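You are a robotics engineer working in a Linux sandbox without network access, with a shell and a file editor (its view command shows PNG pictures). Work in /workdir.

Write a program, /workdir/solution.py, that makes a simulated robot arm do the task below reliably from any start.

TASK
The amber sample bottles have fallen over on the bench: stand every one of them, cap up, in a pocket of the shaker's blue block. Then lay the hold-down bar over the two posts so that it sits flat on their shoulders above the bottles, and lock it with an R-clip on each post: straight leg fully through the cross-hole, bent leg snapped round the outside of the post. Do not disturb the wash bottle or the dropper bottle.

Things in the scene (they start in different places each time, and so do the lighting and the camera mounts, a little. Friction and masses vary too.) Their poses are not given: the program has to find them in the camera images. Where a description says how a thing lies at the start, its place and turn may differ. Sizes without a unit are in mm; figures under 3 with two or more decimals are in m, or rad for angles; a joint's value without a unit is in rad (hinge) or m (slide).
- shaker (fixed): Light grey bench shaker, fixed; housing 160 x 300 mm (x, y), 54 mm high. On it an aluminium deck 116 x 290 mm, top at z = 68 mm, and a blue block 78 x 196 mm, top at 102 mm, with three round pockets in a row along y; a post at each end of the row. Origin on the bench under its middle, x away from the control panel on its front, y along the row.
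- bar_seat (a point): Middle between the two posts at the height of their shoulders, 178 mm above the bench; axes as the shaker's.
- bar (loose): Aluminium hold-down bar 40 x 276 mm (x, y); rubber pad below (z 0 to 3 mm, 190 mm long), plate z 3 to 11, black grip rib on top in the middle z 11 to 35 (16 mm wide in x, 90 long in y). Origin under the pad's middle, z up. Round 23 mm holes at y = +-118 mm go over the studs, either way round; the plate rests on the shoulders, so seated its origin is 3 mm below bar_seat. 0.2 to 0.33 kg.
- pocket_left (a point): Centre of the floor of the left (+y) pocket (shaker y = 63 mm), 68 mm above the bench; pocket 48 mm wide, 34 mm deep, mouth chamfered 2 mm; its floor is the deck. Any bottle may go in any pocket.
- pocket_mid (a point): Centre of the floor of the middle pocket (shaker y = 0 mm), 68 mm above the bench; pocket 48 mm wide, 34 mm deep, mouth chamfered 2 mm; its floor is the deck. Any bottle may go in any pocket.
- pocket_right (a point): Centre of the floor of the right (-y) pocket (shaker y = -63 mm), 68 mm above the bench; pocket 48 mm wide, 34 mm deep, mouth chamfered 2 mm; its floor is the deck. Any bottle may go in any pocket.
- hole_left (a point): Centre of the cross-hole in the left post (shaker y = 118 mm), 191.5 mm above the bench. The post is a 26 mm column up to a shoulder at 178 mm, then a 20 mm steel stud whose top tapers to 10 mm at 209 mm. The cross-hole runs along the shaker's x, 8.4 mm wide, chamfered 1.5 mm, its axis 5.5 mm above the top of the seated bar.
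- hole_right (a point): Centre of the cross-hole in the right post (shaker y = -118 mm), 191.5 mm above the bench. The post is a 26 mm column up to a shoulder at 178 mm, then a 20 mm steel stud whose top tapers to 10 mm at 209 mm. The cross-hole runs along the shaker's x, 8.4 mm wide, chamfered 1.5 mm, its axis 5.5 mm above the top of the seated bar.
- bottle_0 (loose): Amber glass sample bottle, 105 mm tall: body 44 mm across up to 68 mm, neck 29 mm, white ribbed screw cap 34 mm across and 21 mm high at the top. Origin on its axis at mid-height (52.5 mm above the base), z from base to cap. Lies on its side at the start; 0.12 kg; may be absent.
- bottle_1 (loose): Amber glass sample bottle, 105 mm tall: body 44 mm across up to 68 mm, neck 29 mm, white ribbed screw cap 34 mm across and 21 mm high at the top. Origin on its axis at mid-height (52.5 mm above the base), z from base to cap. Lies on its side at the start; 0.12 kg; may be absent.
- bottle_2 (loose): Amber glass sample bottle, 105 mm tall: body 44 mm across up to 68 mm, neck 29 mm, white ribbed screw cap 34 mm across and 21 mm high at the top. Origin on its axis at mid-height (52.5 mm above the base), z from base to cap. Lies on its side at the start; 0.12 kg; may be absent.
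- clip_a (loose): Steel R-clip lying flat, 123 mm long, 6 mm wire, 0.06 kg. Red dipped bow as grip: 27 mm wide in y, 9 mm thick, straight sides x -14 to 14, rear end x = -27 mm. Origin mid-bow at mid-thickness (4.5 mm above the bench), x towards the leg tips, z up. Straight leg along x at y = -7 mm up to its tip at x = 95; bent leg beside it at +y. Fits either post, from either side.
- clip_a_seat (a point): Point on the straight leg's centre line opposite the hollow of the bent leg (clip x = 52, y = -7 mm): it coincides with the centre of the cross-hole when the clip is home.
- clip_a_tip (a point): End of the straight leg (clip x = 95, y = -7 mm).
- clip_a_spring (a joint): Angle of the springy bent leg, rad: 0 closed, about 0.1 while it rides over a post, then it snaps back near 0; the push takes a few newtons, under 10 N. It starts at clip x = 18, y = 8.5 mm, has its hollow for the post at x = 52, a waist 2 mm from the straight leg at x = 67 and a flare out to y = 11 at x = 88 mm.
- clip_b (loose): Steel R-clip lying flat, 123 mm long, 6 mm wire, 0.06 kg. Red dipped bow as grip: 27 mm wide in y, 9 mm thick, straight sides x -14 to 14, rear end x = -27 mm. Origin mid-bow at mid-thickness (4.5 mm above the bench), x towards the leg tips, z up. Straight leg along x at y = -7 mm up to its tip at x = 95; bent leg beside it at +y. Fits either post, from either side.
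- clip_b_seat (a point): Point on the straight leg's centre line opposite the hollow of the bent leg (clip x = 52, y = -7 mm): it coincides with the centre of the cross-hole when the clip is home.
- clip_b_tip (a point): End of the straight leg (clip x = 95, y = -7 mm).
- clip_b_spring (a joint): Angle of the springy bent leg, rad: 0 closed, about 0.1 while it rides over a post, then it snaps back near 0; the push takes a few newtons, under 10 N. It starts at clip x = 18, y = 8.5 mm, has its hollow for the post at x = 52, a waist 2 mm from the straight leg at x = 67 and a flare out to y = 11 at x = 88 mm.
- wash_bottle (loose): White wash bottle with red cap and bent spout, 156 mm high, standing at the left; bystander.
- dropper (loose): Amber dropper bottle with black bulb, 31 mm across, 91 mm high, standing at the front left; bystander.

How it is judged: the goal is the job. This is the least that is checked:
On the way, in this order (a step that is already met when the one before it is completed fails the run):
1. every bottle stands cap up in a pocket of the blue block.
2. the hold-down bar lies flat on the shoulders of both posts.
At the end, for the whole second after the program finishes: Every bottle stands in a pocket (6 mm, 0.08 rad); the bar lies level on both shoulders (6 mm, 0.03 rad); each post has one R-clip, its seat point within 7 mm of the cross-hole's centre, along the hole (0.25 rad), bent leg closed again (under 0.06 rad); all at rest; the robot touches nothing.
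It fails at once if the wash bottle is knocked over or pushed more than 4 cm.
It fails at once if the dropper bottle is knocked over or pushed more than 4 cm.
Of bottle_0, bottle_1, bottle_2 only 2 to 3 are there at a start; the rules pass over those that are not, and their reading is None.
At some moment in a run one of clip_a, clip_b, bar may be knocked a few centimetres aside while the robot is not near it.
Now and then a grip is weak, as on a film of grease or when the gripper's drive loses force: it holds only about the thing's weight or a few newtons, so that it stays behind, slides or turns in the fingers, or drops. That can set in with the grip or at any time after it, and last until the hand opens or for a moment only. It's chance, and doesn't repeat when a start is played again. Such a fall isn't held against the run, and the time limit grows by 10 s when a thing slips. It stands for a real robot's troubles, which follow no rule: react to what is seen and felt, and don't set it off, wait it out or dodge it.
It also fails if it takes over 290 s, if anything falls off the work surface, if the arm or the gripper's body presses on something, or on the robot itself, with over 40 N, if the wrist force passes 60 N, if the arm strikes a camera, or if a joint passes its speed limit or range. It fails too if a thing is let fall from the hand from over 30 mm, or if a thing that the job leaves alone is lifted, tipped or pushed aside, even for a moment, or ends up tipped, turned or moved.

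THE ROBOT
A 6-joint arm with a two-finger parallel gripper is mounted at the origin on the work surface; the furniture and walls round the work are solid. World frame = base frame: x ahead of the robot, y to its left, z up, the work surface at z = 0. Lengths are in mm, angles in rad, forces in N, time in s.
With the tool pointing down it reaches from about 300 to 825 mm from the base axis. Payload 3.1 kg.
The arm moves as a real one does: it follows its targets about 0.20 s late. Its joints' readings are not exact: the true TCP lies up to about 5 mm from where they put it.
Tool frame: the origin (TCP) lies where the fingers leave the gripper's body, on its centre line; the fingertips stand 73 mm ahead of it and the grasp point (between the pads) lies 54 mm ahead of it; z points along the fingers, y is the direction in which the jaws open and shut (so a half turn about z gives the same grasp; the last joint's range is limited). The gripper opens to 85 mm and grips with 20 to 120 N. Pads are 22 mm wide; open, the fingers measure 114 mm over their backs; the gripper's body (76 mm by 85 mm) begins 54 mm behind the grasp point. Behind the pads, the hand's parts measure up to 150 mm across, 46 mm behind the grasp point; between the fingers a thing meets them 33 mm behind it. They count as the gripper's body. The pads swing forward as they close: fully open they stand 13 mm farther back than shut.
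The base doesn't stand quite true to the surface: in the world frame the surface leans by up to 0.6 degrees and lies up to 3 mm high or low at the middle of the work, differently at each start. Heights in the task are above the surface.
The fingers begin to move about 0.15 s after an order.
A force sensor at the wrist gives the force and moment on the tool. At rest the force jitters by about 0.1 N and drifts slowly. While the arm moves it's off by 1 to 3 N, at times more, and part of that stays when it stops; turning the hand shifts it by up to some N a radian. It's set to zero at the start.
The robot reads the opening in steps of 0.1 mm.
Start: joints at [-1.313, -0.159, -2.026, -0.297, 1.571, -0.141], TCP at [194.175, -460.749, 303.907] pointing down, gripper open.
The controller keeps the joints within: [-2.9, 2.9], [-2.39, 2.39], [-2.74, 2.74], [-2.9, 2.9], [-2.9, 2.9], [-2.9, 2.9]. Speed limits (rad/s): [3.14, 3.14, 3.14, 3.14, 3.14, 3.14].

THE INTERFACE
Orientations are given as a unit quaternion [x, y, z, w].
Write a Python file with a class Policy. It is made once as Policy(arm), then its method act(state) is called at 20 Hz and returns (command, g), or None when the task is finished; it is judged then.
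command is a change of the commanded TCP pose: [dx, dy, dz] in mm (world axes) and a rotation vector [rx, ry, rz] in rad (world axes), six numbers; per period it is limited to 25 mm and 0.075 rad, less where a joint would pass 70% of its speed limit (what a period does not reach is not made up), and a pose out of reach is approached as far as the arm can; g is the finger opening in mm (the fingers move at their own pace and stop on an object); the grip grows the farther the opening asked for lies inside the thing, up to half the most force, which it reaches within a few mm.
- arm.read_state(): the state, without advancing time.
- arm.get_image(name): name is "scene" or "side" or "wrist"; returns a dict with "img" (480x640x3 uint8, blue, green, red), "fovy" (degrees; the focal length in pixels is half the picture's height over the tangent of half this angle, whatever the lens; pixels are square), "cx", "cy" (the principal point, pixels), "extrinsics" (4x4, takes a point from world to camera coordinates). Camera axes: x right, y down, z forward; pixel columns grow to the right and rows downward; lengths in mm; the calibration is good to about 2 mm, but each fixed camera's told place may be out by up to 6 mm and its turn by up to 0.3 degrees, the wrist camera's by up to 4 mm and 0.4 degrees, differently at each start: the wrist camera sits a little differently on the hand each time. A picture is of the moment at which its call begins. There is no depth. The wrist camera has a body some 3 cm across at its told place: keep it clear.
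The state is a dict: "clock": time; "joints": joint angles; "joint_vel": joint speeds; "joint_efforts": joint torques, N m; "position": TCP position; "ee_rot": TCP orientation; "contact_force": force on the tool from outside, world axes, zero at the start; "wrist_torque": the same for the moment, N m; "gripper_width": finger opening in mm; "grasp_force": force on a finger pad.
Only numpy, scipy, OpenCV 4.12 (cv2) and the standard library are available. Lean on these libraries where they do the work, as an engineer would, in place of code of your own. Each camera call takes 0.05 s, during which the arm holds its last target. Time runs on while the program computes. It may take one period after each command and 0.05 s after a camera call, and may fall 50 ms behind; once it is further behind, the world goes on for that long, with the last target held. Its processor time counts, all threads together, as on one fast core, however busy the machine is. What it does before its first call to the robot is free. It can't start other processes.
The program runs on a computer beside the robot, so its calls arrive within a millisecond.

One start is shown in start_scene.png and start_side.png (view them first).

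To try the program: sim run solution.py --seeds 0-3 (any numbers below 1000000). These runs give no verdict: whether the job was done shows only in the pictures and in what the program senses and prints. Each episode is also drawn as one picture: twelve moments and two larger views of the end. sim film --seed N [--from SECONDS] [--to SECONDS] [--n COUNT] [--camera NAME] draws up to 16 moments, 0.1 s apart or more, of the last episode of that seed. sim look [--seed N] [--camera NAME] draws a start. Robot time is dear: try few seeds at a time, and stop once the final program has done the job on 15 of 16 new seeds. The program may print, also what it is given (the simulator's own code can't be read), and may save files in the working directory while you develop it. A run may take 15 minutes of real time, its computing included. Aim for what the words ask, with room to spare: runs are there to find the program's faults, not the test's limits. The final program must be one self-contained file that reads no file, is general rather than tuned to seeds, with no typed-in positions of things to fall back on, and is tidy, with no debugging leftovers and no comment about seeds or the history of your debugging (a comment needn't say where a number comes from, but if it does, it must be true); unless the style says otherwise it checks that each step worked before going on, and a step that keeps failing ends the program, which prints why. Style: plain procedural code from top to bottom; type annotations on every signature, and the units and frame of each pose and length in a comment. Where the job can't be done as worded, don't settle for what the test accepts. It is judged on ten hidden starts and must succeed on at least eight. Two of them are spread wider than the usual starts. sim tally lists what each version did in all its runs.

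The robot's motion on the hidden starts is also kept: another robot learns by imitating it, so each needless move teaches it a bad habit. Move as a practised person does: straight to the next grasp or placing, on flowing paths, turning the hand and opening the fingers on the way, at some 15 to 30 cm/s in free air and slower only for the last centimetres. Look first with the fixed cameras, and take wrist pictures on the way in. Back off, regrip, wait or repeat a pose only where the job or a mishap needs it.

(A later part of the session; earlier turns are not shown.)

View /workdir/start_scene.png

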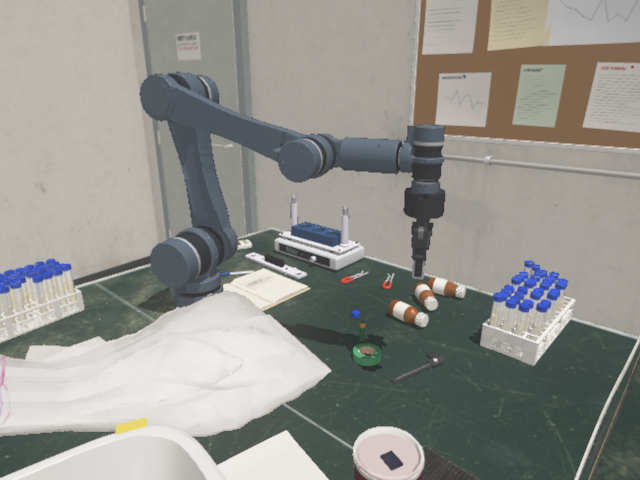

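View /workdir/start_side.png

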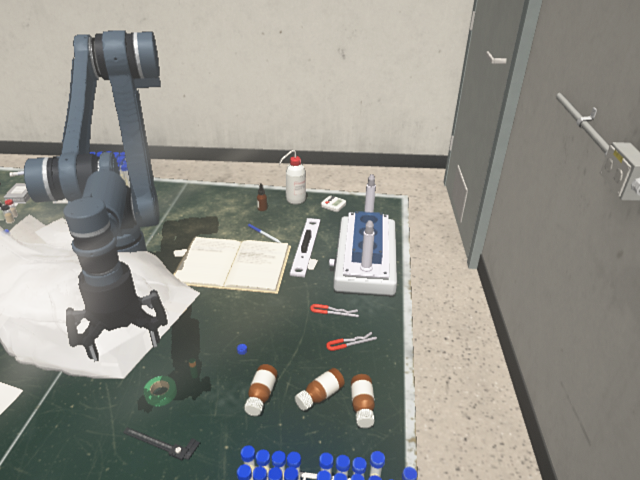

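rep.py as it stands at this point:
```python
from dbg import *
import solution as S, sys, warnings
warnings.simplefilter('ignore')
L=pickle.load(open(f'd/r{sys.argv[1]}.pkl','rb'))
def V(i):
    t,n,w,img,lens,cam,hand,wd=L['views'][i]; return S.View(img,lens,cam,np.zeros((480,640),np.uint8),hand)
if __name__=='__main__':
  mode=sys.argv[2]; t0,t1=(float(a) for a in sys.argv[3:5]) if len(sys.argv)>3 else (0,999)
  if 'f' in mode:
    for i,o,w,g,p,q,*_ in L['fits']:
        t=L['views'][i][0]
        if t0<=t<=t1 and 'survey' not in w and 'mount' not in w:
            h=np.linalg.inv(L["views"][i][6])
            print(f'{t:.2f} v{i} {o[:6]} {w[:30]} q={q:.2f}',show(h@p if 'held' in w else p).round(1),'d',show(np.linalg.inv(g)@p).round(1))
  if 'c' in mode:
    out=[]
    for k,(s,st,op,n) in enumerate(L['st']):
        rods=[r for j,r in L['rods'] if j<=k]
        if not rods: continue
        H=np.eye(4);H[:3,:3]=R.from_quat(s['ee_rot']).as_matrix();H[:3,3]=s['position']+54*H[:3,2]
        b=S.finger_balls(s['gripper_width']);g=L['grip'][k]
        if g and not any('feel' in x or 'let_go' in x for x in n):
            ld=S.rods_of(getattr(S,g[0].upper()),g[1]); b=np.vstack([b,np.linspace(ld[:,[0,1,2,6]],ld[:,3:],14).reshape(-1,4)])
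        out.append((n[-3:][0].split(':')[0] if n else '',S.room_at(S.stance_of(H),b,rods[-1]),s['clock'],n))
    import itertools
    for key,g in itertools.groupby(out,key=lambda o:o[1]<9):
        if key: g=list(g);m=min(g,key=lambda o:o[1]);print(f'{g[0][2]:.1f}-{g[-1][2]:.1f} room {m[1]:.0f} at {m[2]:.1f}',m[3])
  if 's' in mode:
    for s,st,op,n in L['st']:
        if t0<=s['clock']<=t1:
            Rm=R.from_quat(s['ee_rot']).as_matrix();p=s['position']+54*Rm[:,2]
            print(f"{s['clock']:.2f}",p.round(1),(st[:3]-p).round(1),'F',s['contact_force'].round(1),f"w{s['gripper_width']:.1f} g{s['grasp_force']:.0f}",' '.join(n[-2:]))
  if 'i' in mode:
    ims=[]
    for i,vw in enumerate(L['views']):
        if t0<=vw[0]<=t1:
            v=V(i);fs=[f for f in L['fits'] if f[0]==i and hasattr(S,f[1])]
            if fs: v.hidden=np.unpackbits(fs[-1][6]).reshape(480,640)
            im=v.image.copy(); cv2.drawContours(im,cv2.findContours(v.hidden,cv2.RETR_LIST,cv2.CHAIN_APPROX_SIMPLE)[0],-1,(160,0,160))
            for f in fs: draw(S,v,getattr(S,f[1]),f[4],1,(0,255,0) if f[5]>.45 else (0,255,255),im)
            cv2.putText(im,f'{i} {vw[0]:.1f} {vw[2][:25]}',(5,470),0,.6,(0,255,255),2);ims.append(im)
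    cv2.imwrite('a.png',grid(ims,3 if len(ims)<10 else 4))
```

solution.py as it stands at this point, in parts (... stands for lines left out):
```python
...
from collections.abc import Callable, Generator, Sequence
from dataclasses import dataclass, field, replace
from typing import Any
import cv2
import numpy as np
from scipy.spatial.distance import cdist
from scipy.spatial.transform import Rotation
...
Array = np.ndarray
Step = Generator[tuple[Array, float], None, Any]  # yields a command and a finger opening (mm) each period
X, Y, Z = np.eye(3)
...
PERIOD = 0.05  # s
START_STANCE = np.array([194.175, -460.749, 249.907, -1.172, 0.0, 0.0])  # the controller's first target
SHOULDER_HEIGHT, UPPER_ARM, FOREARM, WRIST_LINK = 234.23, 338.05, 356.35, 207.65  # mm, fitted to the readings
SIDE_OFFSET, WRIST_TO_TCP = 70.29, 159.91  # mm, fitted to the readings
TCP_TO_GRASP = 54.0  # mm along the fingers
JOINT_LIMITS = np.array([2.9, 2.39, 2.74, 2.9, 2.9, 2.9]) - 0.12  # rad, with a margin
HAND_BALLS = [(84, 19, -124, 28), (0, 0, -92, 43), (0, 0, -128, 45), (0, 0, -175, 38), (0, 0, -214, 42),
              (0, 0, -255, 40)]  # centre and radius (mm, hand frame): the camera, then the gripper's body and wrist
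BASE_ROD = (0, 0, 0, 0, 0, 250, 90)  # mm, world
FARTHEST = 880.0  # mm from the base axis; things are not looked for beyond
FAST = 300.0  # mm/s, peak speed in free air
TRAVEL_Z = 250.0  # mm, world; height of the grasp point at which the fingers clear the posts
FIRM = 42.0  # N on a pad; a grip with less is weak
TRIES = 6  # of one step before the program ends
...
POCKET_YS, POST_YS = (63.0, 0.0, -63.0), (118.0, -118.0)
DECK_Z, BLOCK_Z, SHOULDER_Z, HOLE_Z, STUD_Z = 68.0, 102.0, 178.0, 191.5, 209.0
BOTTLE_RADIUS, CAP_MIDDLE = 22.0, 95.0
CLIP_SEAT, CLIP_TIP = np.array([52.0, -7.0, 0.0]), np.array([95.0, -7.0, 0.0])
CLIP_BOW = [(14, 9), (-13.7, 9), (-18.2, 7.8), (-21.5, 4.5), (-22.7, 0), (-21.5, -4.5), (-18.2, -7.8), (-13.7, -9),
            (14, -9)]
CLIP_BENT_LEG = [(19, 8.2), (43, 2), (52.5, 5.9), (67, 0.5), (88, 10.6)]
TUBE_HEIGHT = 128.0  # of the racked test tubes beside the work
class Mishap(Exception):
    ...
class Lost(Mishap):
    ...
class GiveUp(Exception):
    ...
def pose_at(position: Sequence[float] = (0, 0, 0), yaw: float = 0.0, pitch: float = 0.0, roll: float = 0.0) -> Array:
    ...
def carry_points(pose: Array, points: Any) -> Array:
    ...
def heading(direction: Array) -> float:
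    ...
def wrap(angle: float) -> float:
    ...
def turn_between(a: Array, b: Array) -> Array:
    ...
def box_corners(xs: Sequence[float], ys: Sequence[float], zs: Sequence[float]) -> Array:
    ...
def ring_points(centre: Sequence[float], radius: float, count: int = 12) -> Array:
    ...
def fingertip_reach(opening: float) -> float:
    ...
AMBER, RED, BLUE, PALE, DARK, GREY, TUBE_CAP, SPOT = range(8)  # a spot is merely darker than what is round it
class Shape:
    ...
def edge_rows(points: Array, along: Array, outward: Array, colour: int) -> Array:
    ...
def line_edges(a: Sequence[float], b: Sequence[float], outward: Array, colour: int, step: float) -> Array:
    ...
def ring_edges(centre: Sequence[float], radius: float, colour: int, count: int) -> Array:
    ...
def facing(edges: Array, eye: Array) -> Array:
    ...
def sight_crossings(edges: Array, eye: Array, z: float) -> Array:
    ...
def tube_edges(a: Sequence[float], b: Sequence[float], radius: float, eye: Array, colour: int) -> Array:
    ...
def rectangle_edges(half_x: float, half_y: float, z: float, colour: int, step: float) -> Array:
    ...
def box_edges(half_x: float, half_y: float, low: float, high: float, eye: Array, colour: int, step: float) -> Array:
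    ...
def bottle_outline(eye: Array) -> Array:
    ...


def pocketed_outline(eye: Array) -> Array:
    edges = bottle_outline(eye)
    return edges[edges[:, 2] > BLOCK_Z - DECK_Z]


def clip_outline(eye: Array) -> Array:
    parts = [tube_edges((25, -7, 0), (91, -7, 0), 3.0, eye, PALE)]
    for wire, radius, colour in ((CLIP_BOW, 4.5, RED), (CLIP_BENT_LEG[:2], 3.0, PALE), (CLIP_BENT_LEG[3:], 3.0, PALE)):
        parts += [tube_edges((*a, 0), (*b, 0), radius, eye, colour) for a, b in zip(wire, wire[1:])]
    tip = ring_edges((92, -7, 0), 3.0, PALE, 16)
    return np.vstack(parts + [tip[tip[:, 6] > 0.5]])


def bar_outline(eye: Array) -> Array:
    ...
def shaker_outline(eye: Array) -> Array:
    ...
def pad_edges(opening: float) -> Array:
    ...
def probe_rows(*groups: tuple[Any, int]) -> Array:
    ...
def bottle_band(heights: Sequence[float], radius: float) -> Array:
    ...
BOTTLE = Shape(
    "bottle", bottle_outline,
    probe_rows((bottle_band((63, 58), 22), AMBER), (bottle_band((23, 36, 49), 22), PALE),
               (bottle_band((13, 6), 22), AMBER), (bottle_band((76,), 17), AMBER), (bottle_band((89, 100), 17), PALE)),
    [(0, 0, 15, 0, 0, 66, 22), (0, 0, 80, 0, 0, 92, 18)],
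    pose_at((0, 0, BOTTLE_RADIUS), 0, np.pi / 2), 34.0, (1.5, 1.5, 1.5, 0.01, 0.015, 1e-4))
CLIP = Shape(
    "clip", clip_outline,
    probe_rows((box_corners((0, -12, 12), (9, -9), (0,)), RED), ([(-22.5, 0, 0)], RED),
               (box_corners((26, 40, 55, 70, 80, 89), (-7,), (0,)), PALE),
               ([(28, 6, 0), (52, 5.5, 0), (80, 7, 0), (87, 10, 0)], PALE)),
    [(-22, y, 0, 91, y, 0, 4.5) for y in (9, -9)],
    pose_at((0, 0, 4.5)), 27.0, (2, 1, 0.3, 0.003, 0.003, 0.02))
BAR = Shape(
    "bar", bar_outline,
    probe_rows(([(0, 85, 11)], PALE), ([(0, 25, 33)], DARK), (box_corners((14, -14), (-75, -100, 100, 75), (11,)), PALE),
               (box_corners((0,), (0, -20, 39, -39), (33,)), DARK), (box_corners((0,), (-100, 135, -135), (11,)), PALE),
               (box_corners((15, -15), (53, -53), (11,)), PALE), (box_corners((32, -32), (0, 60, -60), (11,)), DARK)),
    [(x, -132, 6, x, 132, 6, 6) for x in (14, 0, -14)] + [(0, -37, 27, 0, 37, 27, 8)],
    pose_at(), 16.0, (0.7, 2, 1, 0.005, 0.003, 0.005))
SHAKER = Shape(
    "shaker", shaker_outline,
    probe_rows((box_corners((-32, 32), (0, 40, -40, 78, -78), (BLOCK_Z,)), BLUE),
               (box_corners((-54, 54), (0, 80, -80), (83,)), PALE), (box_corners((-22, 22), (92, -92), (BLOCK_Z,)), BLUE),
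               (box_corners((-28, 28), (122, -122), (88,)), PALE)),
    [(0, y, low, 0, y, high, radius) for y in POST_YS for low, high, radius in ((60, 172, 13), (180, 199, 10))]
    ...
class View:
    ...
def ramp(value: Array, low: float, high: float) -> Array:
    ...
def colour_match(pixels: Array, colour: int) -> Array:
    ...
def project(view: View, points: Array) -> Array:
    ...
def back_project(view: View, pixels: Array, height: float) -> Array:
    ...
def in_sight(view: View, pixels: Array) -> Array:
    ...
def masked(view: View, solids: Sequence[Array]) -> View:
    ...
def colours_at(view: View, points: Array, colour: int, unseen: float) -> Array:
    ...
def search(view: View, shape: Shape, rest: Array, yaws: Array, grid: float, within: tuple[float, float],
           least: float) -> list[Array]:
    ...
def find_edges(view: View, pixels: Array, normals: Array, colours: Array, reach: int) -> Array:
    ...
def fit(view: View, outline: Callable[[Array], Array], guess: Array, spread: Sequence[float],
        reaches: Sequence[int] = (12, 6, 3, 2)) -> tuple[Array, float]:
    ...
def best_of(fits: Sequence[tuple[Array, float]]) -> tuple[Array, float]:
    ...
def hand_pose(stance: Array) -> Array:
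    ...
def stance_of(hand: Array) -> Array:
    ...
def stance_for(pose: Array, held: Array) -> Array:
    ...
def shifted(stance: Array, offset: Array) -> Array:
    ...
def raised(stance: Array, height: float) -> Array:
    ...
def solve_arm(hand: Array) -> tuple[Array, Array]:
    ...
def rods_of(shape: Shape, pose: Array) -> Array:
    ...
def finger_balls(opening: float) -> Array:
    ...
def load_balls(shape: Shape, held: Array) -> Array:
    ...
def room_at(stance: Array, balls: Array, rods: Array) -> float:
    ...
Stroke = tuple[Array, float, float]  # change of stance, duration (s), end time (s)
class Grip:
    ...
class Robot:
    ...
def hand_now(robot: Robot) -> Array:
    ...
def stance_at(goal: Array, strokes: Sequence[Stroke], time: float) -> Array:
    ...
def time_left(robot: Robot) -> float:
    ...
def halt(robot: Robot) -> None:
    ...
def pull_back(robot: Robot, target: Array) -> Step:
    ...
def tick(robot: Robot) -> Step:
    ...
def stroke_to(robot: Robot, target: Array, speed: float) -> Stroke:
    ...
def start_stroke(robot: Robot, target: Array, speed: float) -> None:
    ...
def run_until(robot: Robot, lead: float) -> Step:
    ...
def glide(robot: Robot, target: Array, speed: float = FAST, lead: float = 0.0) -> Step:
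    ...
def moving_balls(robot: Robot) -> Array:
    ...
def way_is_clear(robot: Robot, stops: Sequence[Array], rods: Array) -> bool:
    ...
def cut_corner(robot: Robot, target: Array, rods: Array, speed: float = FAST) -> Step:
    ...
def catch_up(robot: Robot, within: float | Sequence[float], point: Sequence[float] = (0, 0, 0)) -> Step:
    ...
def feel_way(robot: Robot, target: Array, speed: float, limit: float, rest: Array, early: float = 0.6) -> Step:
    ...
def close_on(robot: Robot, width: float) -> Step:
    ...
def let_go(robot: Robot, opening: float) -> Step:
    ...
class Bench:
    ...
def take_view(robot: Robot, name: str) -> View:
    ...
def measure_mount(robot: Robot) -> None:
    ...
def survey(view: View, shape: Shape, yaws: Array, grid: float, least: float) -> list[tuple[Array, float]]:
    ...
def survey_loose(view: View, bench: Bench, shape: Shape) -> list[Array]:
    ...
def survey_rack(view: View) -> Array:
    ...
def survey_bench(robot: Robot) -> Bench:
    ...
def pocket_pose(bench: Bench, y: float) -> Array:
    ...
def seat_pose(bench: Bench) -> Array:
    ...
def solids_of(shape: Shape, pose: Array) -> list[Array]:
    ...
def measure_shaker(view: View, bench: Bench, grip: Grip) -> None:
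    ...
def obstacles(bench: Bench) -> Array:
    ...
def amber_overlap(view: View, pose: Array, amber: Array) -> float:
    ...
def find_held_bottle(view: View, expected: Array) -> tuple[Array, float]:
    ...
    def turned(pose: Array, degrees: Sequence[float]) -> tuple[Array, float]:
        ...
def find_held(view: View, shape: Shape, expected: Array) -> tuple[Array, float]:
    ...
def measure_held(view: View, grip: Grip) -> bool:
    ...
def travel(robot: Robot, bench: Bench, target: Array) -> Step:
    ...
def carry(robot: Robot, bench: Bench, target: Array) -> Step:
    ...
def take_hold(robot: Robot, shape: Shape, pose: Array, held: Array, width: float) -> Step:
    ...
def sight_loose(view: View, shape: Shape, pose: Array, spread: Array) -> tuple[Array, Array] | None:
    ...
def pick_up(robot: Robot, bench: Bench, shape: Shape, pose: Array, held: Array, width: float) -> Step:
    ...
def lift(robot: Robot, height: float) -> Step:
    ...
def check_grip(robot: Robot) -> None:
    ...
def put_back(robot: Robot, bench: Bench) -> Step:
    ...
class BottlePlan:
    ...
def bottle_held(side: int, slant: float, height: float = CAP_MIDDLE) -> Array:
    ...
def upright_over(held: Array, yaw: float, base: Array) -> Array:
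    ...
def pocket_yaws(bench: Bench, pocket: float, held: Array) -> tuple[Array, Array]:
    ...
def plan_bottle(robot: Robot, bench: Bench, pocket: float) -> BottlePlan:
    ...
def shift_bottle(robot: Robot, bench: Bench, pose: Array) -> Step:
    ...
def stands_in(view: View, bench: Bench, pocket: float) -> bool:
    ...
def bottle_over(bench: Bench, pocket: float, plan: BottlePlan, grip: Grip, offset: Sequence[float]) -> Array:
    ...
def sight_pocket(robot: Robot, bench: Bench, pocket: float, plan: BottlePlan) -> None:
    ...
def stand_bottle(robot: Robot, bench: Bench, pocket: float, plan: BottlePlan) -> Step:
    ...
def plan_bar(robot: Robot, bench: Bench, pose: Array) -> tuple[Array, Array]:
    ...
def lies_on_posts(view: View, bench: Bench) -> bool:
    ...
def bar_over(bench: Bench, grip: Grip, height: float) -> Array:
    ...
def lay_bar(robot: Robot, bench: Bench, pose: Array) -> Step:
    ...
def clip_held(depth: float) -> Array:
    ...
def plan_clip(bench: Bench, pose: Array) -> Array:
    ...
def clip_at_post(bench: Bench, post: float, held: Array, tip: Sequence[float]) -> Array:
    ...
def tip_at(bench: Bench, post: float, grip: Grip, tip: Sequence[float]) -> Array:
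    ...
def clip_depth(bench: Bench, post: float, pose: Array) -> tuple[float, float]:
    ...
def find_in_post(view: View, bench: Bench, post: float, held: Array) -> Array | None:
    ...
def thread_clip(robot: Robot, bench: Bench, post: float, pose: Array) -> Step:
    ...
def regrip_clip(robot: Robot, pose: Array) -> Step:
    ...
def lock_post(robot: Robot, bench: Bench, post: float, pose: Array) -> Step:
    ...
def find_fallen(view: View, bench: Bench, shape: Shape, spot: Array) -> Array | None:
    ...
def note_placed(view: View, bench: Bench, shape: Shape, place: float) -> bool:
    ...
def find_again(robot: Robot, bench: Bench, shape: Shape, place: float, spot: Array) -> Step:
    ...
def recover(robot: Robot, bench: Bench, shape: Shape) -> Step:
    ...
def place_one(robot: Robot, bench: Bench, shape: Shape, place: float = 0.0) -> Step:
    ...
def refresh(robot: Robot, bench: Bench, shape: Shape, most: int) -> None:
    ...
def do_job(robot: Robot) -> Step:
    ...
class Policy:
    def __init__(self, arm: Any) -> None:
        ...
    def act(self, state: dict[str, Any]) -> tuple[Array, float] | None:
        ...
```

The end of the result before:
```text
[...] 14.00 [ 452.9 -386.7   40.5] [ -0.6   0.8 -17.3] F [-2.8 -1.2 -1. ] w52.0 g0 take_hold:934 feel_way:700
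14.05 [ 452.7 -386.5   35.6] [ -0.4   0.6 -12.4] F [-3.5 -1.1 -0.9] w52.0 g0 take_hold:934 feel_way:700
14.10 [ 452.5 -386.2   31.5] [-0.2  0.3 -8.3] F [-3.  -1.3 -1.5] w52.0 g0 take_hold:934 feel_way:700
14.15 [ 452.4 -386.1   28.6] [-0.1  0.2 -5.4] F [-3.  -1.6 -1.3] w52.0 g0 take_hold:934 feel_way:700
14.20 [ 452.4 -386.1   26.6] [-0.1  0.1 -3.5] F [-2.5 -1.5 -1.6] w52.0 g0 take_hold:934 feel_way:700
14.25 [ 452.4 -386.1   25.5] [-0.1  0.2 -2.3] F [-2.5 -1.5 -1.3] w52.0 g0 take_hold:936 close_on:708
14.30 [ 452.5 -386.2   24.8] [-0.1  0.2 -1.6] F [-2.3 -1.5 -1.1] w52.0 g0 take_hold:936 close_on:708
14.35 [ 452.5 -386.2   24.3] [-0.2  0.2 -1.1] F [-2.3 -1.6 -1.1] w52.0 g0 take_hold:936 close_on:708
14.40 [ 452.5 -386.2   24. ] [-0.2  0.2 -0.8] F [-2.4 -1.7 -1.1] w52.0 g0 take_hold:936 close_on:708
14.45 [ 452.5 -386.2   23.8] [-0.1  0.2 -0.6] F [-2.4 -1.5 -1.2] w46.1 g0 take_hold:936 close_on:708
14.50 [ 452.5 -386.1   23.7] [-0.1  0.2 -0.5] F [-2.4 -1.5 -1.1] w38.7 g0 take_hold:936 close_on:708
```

```bash
cd /workdir && python3 - <<'E'
import sys; sys.argv=['x','3d173']
from rep import *
ims=[]
for i,vw in enumerate(L['views']):
    if 40<vw[0]<52.5:
        im=vw[3].copy();fs=[f for f in L['fits'] if f[0]==i and f[1]=='clip_outline']
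        if fs:
            f=max(fs,key=lambda f:f[5]);draw(S,V(i),S.clip_outline,f[4],1,(0,255,0),im);print(i,vw[:3],show(f[4]).round(),round(f[5],2))
        cv2.putText(im,f'{i} {vw[0]:.1f} {vw[2][:25]}',(5,470),0,.6,(0,255,255),2);ims.append(im)
cv2.imwrite('a.png',grid(ims,3))
E
```

View /workdir/a.png

```text
36 (41.4583, 'side', 'find_again/place_one/do_job') [409. -14.   4. 167.   0.   0.] 0.25
37 (42.2083, 'wrist', 'find_again/place_one/do_job') [428.  -6.  35. 178.  23. 167.] 0.5
38 (45.9833, 'side', 'find_again/place_one/do_job') [422. -12.   4.  -6.  -0.  -0.] 0.5
39 (48.2833, 'wrist', 'pick_up/thread_clip/lock_post') [417.  -6.   0.  -4.   0.   0.] 0.98
40 (48.4833, 'wrist', 'pick_up/thread_clip/lock_post') [417.  -6.   0.  -4.   0.   0.] 0.98
41 (49.9833, 'wrist', 'check_grip/thread_clip/lock_post') [415.  -7.  16.  -5.   0.   0.] 0.99
43 (51.3333, 'wrist', 'thread_clip/lock_post/place_one') [478.   4. 189.   1.   0.   0.] 0.67
```

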